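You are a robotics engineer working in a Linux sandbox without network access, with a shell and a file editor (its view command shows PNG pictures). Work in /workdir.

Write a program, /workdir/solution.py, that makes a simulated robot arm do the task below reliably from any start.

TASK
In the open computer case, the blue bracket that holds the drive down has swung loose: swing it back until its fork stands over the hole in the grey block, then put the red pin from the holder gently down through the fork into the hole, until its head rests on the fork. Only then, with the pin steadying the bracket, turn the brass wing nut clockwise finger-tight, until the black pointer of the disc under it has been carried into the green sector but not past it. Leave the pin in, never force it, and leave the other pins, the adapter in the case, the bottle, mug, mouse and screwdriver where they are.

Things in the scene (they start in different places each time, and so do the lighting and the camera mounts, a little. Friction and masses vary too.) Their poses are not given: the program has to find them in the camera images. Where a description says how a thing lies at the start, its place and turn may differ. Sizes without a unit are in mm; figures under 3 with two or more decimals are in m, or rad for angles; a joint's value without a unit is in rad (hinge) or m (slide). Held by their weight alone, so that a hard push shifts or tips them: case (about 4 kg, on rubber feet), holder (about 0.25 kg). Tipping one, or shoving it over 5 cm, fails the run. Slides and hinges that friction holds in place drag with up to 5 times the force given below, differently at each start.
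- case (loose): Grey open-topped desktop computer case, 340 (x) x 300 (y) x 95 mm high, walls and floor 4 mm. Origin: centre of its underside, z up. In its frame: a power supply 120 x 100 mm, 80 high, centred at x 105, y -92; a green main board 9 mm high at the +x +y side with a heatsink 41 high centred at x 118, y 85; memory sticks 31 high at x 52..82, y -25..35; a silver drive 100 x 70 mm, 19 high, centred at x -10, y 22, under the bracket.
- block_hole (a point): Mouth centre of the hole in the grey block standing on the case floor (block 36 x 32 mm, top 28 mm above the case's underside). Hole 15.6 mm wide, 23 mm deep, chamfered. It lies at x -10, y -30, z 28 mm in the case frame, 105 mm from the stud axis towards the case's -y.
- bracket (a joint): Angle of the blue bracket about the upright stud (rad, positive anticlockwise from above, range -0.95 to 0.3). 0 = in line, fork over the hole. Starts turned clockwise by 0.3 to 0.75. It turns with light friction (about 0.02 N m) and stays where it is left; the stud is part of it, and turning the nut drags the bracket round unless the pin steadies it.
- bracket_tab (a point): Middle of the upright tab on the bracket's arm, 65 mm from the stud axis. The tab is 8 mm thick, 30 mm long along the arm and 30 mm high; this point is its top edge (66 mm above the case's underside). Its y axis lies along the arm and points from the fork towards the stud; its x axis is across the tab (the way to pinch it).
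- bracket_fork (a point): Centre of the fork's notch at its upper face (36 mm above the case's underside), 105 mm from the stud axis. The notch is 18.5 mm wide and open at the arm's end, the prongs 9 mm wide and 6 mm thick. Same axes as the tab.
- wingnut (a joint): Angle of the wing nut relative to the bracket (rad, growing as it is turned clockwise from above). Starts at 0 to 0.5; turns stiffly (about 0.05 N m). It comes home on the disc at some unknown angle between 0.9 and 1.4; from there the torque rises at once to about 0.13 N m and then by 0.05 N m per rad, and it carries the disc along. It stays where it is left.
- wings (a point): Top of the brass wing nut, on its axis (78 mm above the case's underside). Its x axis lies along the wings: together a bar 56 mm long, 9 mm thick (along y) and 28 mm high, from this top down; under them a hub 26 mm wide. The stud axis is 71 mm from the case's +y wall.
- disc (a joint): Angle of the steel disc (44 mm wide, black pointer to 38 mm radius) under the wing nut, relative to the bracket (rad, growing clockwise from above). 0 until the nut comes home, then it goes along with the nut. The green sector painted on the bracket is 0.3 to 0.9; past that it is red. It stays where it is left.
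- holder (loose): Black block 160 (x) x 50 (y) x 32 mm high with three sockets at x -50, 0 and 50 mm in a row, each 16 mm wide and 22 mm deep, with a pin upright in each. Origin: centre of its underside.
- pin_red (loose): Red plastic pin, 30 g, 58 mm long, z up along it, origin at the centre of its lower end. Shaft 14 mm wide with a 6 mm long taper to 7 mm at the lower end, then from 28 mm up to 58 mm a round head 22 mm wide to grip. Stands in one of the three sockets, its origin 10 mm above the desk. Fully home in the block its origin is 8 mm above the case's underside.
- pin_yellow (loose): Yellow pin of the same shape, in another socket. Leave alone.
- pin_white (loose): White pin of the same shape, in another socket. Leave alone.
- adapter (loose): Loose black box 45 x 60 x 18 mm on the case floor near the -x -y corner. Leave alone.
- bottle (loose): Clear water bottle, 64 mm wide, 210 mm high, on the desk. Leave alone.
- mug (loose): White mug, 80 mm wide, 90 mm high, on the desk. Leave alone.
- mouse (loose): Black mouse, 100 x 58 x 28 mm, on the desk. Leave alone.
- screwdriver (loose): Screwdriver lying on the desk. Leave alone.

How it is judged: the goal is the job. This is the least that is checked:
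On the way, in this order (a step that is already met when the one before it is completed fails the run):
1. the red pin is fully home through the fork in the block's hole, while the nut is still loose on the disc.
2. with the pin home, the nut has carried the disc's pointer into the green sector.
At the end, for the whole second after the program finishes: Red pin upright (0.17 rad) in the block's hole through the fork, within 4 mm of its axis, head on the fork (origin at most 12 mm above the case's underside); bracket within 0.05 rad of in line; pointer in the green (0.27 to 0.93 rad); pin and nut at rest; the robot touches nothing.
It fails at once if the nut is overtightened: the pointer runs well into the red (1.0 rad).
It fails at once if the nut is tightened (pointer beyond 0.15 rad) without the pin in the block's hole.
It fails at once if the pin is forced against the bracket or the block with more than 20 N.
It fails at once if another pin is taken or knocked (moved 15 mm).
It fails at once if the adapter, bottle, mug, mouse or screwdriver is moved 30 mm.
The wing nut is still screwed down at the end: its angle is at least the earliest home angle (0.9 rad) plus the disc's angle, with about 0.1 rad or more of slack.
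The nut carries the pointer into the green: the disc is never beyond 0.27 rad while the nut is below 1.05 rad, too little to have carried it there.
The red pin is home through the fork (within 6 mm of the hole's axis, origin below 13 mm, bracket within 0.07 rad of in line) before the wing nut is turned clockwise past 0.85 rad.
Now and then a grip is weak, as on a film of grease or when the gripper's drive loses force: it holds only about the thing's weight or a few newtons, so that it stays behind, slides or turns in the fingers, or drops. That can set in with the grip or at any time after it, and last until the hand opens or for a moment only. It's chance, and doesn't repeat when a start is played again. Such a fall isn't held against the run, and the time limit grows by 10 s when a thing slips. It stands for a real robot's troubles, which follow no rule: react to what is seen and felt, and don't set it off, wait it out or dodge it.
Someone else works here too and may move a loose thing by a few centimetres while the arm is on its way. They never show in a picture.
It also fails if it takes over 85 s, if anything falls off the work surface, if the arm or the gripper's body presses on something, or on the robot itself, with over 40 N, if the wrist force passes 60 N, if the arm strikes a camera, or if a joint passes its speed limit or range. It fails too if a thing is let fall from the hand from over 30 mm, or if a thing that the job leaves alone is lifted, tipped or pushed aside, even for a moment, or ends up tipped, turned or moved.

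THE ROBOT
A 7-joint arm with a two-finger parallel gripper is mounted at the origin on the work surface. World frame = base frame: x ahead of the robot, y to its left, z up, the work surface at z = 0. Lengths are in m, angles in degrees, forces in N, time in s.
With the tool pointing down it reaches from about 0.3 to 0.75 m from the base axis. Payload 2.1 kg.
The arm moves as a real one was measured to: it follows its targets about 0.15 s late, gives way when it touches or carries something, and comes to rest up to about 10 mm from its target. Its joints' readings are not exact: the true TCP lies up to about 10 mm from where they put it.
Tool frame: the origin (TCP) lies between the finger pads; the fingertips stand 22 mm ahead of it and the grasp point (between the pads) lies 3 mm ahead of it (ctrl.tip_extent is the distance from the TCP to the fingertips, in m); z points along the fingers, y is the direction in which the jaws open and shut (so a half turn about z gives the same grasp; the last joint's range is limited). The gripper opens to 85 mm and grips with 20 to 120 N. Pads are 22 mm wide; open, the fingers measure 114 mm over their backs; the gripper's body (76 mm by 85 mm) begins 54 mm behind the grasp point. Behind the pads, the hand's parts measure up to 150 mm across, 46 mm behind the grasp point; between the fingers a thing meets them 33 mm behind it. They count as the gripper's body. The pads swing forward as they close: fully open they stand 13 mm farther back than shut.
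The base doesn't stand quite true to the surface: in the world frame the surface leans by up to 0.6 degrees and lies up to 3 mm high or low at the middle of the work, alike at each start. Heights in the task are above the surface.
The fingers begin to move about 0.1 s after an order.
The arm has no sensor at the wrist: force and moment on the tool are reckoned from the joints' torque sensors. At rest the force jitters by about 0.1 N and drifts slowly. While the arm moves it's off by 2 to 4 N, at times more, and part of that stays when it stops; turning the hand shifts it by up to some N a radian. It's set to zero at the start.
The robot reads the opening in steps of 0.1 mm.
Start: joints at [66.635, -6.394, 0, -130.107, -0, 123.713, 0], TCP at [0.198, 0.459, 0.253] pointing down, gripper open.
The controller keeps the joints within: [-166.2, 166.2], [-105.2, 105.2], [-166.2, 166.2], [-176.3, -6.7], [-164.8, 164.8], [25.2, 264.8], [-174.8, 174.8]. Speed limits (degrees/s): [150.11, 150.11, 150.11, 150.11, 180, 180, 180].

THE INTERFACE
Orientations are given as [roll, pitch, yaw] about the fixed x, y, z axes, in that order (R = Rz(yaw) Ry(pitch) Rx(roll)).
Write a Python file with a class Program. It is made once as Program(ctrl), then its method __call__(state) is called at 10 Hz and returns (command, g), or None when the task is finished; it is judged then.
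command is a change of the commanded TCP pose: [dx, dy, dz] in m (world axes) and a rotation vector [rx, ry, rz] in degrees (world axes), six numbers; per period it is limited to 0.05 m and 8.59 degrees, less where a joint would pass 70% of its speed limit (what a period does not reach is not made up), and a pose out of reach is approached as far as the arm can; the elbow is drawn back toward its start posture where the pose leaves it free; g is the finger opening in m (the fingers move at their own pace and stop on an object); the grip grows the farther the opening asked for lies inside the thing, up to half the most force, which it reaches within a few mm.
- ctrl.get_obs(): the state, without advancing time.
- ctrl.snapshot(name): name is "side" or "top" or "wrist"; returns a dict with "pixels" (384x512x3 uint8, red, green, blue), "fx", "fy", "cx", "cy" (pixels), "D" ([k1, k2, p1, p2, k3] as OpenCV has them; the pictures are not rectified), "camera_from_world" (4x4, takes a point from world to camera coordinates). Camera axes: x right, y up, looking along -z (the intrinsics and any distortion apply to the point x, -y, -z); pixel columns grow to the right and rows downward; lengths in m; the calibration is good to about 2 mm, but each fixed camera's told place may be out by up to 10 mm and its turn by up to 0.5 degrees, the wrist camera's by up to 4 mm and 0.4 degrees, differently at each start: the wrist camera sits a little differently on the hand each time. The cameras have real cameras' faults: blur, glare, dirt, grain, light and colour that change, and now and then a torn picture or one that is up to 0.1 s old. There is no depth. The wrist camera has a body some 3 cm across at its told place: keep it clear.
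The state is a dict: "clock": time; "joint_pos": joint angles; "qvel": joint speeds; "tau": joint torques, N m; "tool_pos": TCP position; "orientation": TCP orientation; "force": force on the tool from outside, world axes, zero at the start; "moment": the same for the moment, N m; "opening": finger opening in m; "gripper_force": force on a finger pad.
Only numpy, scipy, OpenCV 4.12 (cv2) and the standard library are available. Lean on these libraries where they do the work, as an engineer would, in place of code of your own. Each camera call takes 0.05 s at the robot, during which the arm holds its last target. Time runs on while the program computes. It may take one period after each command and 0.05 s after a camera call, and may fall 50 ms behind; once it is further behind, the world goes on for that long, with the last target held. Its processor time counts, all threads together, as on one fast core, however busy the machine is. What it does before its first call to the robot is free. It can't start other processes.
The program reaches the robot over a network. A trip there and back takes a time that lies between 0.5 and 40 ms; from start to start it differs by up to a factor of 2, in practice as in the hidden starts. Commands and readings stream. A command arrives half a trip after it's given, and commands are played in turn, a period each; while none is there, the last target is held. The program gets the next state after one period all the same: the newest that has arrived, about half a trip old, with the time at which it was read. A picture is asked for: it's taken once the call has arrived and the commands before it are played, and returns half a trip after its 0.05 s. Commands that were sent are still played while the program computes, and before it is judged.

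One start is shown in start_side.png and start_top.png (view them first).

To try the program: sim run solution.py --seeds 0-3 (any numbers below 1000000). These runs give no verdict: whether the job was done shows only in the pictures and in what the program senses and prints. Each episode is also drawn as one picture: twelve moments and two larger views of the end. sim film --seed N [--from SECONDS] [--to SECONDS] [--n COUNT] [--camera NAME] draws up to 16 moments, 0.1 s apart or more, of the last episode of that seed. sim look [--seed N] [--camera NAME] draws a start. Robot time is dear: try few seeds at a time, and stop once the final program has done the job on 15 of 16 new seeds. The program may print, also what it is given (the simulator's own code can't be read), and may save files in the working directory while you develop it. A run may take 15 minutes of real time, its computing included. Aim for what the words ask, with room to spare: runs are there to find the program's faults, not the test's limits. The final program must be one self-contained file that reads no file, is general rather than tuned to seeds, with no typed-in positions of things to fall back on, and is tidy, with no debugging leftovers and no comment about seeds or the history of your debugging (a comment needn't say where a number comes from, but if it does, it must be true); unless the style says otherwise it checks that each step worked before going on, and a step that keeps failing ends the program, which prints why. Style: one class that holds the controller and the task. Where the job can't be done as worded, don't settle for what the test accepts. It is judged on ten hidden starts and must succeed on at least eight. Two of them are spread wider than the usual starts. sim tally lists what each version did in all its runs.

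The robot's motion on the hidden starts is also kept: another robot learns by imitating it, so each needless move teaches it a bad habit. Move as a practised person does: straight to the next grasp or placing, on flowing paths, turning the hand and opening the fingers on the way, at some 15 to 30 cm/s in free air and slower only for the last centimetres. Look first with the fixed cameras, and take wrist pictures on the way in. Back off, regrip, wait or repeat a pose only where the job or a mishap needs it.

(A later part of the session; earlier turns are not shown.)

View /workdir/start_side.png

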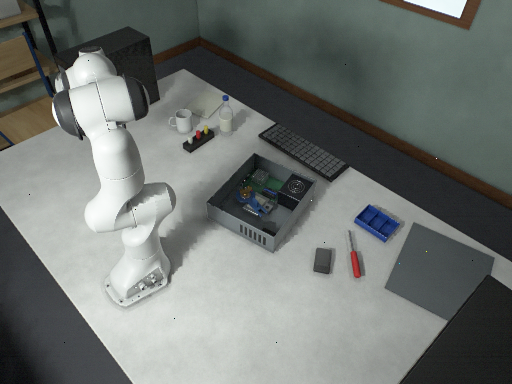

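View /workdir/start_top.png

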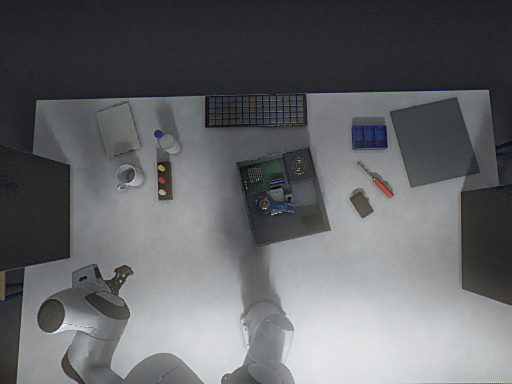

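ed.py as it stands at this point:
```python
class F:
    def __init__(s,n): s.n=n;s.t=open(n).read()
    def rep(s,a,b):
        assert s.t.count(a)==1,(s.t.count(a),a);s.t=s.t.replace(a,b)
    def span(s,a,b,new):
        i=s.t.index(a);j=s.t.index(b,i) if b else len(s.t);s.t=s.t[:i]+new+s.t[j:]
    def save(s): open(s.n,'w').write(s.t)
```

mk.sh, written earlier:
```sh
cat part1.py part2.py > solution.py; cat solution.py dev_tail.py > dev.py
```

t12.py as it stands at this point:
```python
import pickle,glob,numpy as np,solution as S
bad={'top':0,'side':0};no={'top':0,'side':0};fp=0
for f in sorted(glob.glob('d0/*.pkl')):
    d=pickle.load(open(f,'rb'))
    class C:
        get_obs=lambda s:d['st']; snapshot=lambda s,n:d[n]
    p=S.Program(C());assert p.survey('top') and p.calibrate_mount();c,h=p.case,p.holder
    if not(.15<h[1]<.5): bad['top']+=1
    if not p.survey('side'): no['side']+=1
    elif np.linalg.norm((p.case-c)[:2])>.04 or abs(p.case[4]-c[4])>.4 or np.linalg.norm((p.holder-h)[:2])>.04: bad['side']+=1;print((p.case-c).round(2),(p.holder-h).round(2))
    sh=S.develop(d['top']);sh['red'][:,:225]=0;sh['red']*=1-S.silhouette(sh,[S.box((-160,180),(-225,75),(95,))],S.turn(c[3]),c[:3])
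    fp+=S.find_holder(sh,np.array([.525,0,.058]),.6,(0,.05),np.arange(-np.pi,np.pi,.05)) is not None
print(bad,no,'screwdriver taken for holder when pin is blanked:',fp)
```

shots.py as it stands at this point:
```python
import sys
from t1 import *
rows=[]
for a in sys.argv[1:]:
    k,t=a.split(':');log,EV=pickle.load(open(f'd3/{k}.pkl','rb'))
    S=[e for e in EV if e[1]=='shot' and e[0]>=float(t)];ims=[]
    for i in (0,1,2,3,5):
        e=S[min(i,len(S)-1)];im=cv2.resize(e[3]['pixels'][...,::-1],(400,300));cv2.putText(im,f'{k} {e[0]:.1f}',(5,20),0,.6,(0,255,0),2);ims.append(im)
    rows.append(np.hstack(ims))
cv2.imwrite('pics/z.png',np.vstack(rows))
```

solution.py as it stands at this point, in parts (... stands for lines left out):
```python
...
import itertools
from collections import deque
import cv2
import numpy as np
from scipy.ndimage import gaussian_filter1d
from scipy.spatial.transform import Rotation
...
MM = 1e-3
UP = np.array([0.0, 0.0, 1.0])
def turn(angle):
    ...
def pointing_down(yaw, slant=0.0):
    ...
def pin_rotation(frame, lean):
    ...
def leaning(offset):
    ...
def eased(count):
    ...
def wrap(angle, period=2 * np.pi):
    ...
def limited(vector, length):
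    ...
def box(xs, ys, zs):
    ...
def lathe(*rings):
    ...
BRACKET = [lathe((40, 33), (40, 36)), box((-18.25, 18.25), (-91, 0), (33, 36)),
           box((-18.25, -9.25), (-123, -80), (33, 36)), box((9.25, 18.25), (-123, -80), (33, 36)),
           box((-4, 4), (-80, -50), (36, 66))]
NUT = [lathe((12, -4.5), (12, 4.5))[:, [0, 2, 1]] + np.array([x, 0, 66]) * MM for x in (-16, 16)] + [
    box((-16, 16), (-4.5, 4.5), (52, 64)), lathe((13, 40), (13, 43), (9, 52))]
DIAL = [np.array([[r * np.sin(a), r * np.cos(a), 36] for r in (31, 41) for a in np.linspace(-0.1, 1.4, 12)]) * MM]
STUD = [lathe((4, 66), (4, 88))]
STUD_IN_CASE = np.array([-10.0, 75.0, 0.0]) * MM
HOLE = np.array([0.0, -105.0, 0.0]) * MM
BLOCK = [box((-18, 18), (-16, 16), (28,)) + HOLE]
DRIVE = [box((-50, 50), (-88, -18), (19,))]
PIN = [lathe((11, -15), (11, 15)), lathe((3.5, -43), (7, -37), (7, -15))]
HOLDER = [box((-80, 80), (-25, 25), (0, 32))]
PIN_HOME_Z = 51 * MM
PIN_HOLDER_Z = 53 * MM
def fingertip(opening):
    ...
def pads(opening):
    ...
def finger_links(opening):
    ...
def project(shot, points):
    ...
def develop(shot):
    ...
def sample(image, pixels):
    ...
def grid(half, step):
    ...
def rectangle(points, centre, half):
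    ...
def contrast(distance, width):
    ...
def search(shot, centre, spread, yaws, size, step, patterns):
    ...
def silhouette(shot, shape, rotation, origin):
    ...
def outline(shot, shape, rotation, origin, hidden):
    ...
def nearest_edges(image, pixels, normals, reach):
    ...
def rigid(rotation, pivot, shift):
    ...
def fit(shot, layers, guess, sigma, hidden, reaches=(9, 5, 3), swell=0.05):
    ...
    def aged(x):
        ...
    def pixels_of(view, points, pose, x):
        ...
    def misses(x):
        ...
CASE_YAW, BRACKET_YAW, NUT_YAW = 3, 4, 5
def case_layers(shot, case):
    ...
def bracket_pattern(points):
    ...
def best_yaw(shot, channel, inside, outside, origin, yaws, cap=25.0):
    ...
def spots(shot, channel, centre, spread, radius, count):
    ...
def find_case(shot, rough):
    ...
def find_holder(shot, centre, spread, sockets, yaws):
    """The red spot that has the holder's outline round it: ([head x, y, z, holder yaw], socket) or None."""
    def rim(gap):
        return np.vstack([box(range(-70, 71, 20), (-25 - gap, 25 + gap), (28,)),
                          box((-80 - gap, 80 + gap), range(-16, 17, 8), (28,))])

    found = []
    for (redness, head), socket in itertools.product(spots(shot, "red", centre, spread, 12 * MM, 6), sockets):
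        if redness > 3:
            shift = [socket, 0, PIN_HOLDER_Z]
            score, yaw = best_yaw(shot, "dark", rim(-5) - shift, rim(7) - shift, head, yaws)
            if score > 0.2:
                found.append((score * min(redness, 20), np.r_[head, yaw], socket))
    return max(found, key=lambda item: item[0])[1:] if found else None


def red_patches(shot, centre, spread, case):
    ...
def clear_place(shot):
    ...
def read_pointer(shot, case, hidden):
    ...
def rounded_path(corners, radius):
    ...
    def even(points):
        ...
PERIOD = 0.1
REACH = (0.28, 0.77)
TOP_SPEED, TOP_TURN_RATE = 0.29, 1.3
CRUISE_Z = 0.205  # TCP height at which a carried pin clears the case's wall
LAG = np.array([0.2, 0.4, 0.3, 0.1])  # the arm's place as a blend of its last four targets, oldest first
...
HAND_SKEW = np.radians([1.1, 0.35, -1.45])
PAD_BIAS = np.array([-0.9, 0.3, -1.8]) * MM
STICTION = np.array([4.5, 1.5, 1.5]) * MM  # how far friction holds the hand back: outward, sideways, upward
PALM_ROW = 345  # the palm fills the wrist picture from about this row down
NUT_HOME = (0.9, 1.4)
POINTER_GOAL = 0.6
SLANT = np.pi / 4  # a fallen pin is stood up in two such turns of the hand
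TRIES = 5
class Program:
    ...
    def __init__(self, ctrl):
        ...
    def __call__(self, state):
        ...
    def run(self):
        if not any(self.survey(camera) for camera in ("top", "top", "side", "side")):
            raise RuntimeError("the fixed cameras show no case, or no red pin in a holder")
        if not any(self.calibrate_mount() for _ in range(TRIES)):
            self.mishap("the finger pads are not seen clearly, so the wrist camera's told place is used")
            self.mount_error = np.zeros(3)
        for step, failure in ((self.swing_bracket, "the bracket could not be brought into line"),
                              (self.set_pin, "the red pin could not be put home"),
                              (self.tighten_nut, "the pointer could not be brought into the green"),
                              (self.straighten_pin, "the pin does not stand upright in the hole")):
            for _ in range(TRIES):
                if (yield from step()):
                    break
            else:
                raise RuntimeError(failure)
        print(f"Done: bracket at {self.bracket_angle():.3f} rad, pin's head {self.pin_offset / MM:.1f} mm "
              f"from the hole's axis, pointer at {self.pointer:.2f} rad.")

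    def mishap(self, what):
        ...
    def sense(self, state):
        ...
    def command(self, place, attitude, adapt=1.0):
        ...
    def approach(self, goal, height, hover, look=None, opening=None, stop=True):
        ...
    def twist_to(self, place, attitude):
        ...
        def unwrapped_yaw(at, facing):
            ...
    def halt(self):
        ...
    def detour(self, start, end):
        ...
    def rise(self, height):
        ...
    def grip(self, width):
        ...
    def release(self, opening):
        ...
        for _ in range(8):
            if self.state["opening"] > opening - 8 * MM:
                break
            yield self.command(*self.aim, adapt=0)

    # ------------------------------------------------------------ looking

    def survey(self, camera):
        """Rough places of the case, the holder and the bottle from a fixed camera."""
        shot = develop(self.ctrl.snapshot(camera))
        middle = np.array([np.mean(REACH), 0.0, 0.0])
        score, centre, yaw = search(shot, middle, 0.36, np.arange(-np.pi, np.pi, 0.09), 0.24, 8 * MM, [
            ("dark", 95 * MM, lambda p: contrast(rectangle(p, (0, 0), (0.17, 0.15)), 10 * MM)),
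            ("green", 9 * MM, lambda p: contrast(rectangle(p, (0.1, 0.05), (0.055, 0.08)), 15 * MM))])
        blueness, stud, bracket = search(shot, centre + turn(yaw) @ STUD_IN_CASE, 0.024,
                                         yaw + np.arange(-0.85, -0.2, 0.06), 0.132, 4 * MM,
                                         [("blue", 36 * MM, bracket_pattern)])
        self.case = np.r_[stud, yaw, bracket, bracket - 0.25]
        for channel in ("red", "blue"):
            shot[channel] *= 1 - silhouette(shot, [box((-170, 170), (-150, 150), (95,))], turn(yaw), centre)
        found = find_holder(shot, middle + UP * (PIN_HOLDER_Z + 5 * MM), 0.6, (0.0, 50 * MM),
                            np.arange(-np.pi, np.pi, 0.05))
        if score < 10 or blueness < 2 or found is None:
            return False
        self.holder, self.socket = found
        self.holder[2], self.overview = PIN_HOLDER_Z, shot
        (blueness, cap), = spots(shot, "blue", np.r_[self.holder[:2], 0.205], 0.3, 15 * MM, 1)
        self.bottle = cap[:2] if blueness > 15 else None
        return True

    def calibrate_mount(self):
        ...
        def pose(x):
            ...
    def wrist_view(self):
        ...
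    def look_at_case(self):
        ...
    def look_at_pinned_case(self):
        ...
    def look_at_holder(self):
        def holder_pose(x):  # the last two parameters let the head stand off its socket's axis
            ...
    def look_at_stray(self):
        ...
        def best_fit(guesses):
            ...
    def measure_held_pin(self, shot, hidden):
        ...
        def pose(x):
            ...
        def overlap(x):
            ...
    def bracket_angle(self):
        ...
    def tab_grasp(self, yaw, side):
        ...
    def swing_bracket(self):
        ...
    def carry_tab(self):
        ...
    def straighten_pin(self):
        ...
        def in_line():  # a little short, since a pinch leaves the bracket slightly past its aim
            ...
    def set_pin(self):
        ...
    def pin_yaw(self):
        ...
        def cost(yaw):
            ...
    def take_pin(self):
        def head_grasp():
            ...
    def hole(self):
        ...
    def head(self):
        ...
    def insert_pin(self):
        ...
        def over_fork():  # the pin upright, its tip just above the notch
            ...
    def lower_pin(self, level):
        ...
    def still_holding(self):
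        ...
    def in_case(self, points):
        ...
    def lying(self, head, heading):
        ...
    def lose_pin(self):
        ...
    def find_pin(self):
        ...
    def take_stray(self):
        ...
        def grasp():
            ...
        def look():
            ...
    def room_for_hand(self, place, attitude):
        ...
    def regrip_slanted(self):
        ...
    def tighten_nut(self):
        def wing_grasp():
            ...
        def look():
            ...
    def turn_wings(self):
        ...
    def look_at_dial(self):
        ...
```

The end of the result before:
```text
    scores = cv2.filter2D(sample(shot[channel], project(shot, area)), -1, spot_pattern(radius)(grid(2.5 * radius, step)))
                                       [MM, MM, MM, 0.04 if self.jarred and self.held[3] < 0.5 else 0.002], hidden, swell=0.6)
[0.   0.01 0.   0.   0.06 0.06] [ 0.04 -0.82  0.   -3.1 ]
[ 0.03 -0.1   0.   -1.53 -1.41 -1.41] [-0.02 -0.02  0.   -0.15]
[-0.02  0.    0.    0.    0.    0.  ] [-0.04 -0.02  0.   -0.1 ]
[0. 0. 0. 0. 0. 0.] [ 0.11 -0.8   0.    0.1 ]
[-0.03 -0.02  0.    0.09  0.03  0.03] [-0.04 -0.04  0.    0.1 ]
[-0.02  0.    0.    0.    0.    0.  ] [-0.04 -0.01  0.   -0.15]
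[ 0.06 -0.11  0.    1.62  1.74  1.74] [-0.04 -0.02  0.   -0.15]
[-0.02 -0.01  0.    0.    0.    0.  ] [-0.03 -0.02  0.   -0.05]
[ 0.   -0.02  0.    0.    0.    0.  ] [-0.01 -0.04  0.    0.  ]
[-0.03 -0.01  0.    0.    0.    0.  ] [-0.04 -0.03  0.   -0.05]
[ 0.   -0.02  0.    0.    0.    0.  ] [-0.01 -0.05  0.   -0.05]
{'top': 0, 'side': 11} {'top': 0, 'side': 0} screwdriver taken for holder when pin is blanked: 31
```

```bash
cd /workdir; python3 - <<'E'
from ed import F
f=F('part2.py')
f.rep('self.survey(camera) for camera in ("top", "top", "side", "side")',"self.survey() for _ in range(TRIES)")
f.rep("the fixed cameras show no case","the top camera shows no case")
f.rep("def survey(self, camera):","def survey(self):");f.rep("bottle from a fixed camera","bottle from the top camera");f.rep('        shot = develop(self.ctrl.snapshot(camera))','        shot = develop(self.ctrl.snapshot("top"))')
f.save()
f=F('part1.py')
f.rep("        if redness > 3:\n","""        around = sample(shot["red"], project(shot, head + lathe((28, 0))[None])).max()
        if redness > max(3, around):  # round, unlike the screwdriver's handle
""")
f.save()
f=F('t12.py');f.span("    if not p.survey('side')","    sh=S.dev","    sh=S.develop(d['top']);r,q=S.spots(sh,'red',h[:3]+[0,0,.005],.04,.012,1)[0];print(round(S.sample(sh['red'],S.project(sh,q+S.lathe((28,0))[None])).max()/r,2),end=' ')\n");f.rep("survey('top')","survey()");f.save()
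E
sh mk.sh; python3 t12.py; sim run solution.py --seeds 100-107 | grep -v -e drawn -e printed | sed 's/(forces.*limit)//; s/ of it while the program computed//' | tr -s ' ' | tr '\n' ' ' | sed 's/seed /\nseed /g'
```

```text
0.06 0.07 0.36 0.04 0.4 0.32 0.15 0.2 0.12 0.08 0.14 0.32 0.34 0.19 0.1 0.08 0.22 0.04 0.42 0.19 0.26 0.26 0.37 0.1 0.13 0.25 0.04 0.07 0.07 0.07 0.13 0.11 {'top': 0, 'side': 0} {'top': 0, 'side': 0} screwdriver taken for holder when pin is blanked: 0

seed 100: ran (26.61 s, 0.07 s)  peaks : {'wrist_N': 11.71, 'joint_speed': 0.5}  Done: bracket at -0.004 rad, pin's head 1.3 mm from the hole's axis, pointer at 0.59 rad. 
seed 101: ran (27.5 s, 0.07 s)  peaks : {'wrist_N': 11.11, 'joint_speed': 0.49}  Done: bracket at 0.000 rad, pin's head 1.5 mm from the hole's axis, pointer at 0.56 rad. 
seed 102: ran (26.86 s, 0.07 s)  peaks : {'wrist_N': 7.46, 'joint_speed': 0.51}  Done: bracket at 0.000 rad, pin's head 1.7 mm from the hole's axis, pointer at 0.57 rad. 
seed 103: ran (26.61 s, 0.07 s)  peaks : {'wrist_N': 9.3, 'joint_speed': 0.5}  Done: bracket at 0.001 rad, pin's head 1.2 mm from the hole's axis, pointer at 0.59 rad. 
seed 104: ran (28.59 s, 0.06 s)  peaks : {'wrist_N': 7.15, 'joint_speed': 0.47}  Done: bracket at -0.013 rad, pin's head 1.8 mm from the hole's axis, pointer at 0.56 rad. 
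seed 105: ran (26.64 s, 0.07 s)  peaks : {'wrist_N': 9.09, 'joint_speed': 0.49}  Done: bracket at 0.005 rad, pin's head 0.8 mm from the hole's axis, pointer at 0.60 rad. 
seed 106: ran (29.03 s, 0.05 s)  peaks : {'wrist_N': 7.47, 'joint_speed': 0.5}  Done: bracket at 0.001 rad, pin's head 1.9 mm from the hole's axis, pointer at 0.53 rad. 
seed 107: ran (28.31 s, 0.07 s)  peaks : {'wrist_N': 11.27, 'joint_speed': 0.51}  Done: bracket at -0.002 rad, pin's head 1.7 mm from the hole's axis, pointer at 0.61 rad. 8 run
```

```bash
cd /workdir; sim run solution.py --seeds 108-115 | grep -v -e drawn -e printed | sed 's/(forces.*limit)//; s/ of it while the program computed//' | tr -s ' ' | tr '\n' ' ' | sed 's/seed /\nseed /g'; echo; ls pics | grep -E '_1[01][0-9].png' | tr '\n' ' '; python3 - <<'E'
import cv2,glob,numpy as np
ims=[]
for s in range(100,116):
    g=glob.glob(f'pics/film_*_{s}.png')
    if not g: continue
    im=cv2.resize(cv2.imread(g[-1])[675:],None,fx=.42,fy=.42,interpolation=cv2.INTER_AREA);cv2.putText(im,str(s),(5,30),0,.6,(0,255,0),2);ims.append(im)
ims+=[ims[0]*0]*(-len(ims)%4)
cv2.imwrite('pics/z.png',np.vstack([np.hstack(ims[i:i+4]) for i in range(0,len(ims),4)]))
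E
sim tally | tail -4; grep -nE 'seed|debug|open\(|pickle' solution.py
```

View /workdir/pics/z.png

```text

seed 108: ran (28.07 s, 0.08 s)  peaks : {'wrist_N': 7.66, 'joint_speed': 0.5}  Done: bracket at -0.011 rad, pin's head 1.9 mm from the hole's axis, pointer at 0.55 rad. 
seed 109: ran (25.47 s, 0.08 s)  peaks : {'wrist_N': 9.2, 'joint_speed': 0.49}  Done: bracket at -0.000 rad, pin's head 1.6 mm from the hole's axis, pointer at 0.57 rad. 
seed 110: ran (27.22 s, 0.08 s)  peaks : {'wrist_N': 8.34, 'joint_speed': 0.48}  Done: bracket at 0.002 rad, pin's head 1.5 mm from the hole's axis, pointer at 0.60 rad. 
seed 111: ran (27.44 s, 0.08 s)  peaks : {'wrist_N': 7.61, 'joint_speed': 0.49}  Done: bracket at 0.003 rad, pin's head 1.4 mm from the hole's axis, pointer at 0.59 rad. 
seed 112: ran (27.52 s, 0.05 s)  peaks : {'wrist_N': 9.65, 'joint_speed': 0.48}  Done: bracket at -0.001 rad, pin's head 1.3 mm from the hole's axis, pointer at 0.59 rad. 
seed 113: ran (28.98 s, 0.05 s)  peaks : {'wrist_N': 7.89, 'joint_speed': 0.5}  Done: bracket at 0.004 rad, pin's head 1.7 mm from the hole's axis, pointer at 0.58 rad. 
seed 114: ran (27.22 s, 0.08 s)  peaks : {'wrist_N': 8.32, 'joint_speed': 0.5}  Done: bracket at -0.002 rad, pin's head 1.7 mm from the hole's axis, pointer at 0.57 rad. 
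seed 115: ran (27.28 s, 0.08 s)  peaks : {'wrist_N': 9.33, 'joint_speed': 0.51}  Done: bracket at -0.005 rad, pin's head 1.5 mm from the hole's axis, pointer at 0.57 rad. 8 run 
film_106_108.png film_106_109.png film_106_110.png film_106_111.png film_106_112.png film_106_113.png film_106_114.png film_106_115.png film_98_100.png film_98_101.png film_98_102.png film_98_103.png film_98_104.png film_98_105.png film_98_106.png film_98_107.png version 12, drop.py: 1 runs, on seeds 21; peak wrist force 9 N, highest fall 7 mm, largest shift of a thing to be left alone 1 mm
version 13, dev.py: 8 runs, on seeds 30-37; peak wrist force 12 N, highest fall 0 mm, largest shift of a thing to be left alone 4 mm
version 14, slip.py: 2 runs, on seeds 38-39; peak wrist force 11 N, highest fall 0 mm, largest shift of a thing to be left alone 2 mm
version 15, solution.py as it stands: 16 runs, on seeds 100-115; peak wrist force 12 N, highest fall 0 mm, largest shift of a thing to be left alone 3 mm
```

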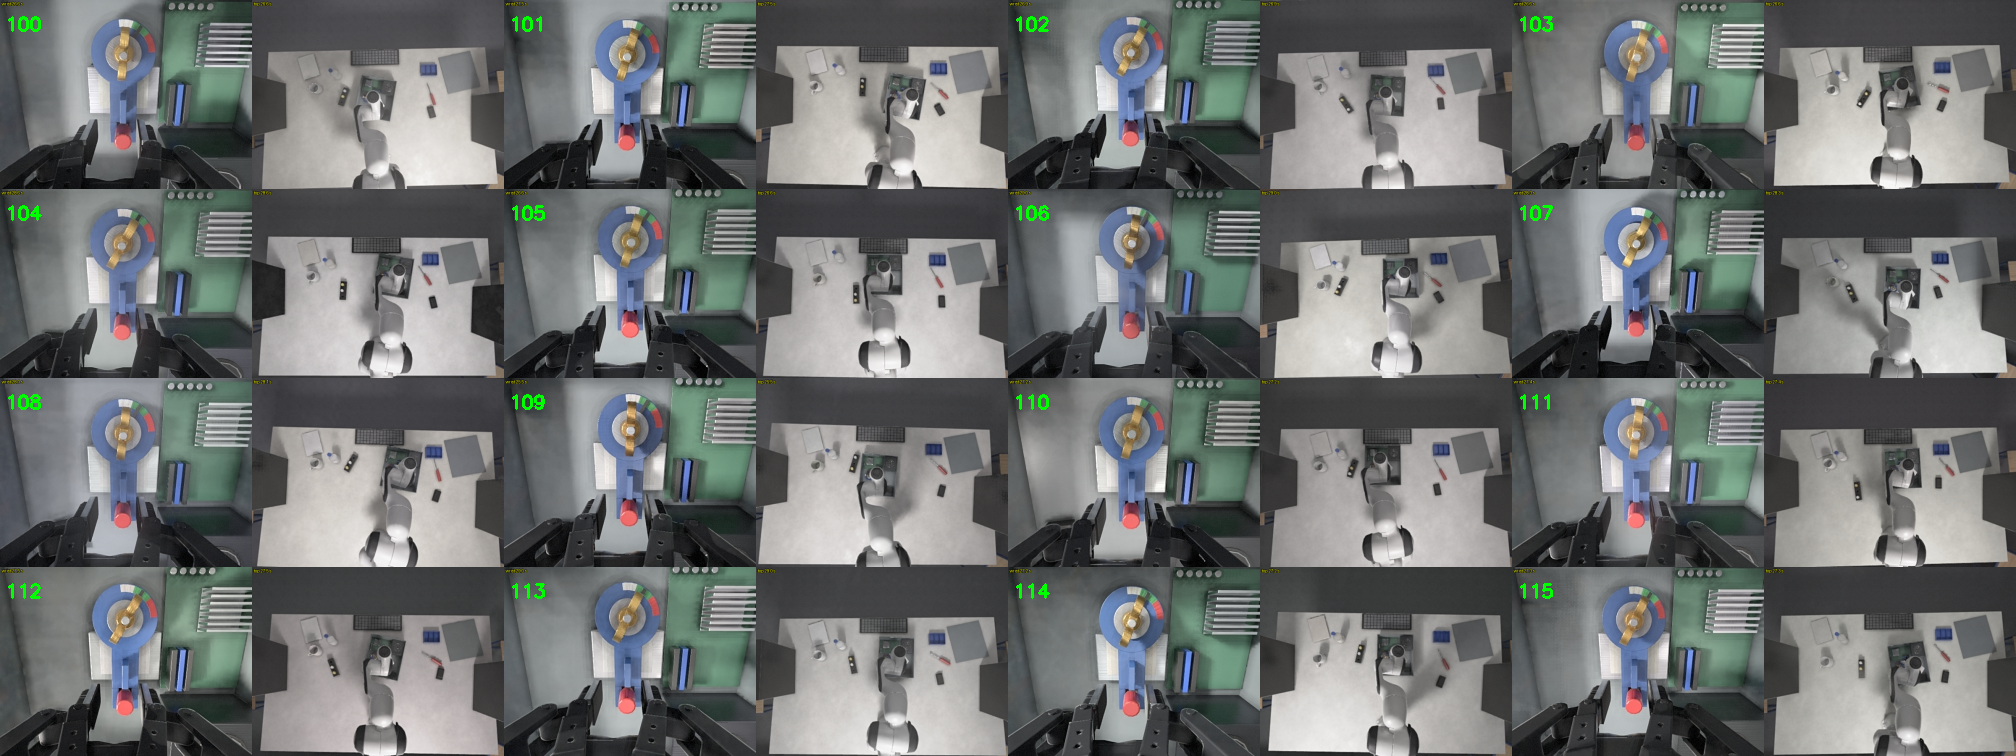

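```bash
cd /workdir; sim tally | sed 's/largest shift of a thing to be left alone/shift/'; mkdir -p scratch; mv t[0-9]*.py v.py vis.py ex*.py probe.py part?.py dev*.py drop*.py slip.py show.py shots.py ed.py *.sh d0 d1 d2 d3 scratch/; rm -rf __pycache__; ls
```

```text
versions 1-3: 39 runs
version 4, dev.py: 3 runs, on seeds 0-2; peak wrist force 14 N, highest fall 0 mm, shift 11 mm
version 5, dev.py: 6 runs, on seeds 0-5; peak wrist force 10 N, highest fall 0 mm, shift 2 mm
version 6, dev.py: 12 runs, on seeds 6-17; peak wrist force 13 N, highest fall 0 mm, shift 5 mm
version 7, dev.py: 6 runs, on seeds 14-19; peak wrist force 12 N, highest fall 0 mm, shift 3 mm
version 8, drop.py: 6 runs, on seeds 20-25; peak wrist force 43 N, highest fall 115 mm, shift 4 mm
version 9, drop.py: 2 runs, on seeds 20-21; peak wrist force 14 N, highest fall 111 mm, shift 2 mm
version 10, drop.py: 1 runs, on seeds 23; peak wrist force 13 N, highest fall 122 mm, shift 2 mm
version 11, drop.py: 4 runs, on seeds 26-29; peak wrist force 11 N, highest fall 71 mm, shift 2 mm
version 12, drop.py: 1 runs, on seeds 21; peak wrist force 9 N, highest fall 7 mm, shift 1 mm
version 13, dev.py: 8 runs, on seeds 30-37; peak wrist force 12 N, highest fall 0 mm, shift 4 mm
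version 14, slip.py: 2 runs, on seeds 38-39; peak wrist force 11 N, highest fall 0 mm, shift 2 mm
version 15, solution.py as it stands: 16 runs, on seeds 100-115; peak wrist force 12 N, highest fall 0 mm, shift 3 mm
pics
scratch
solution.py
start_side.png
start_top.png
```

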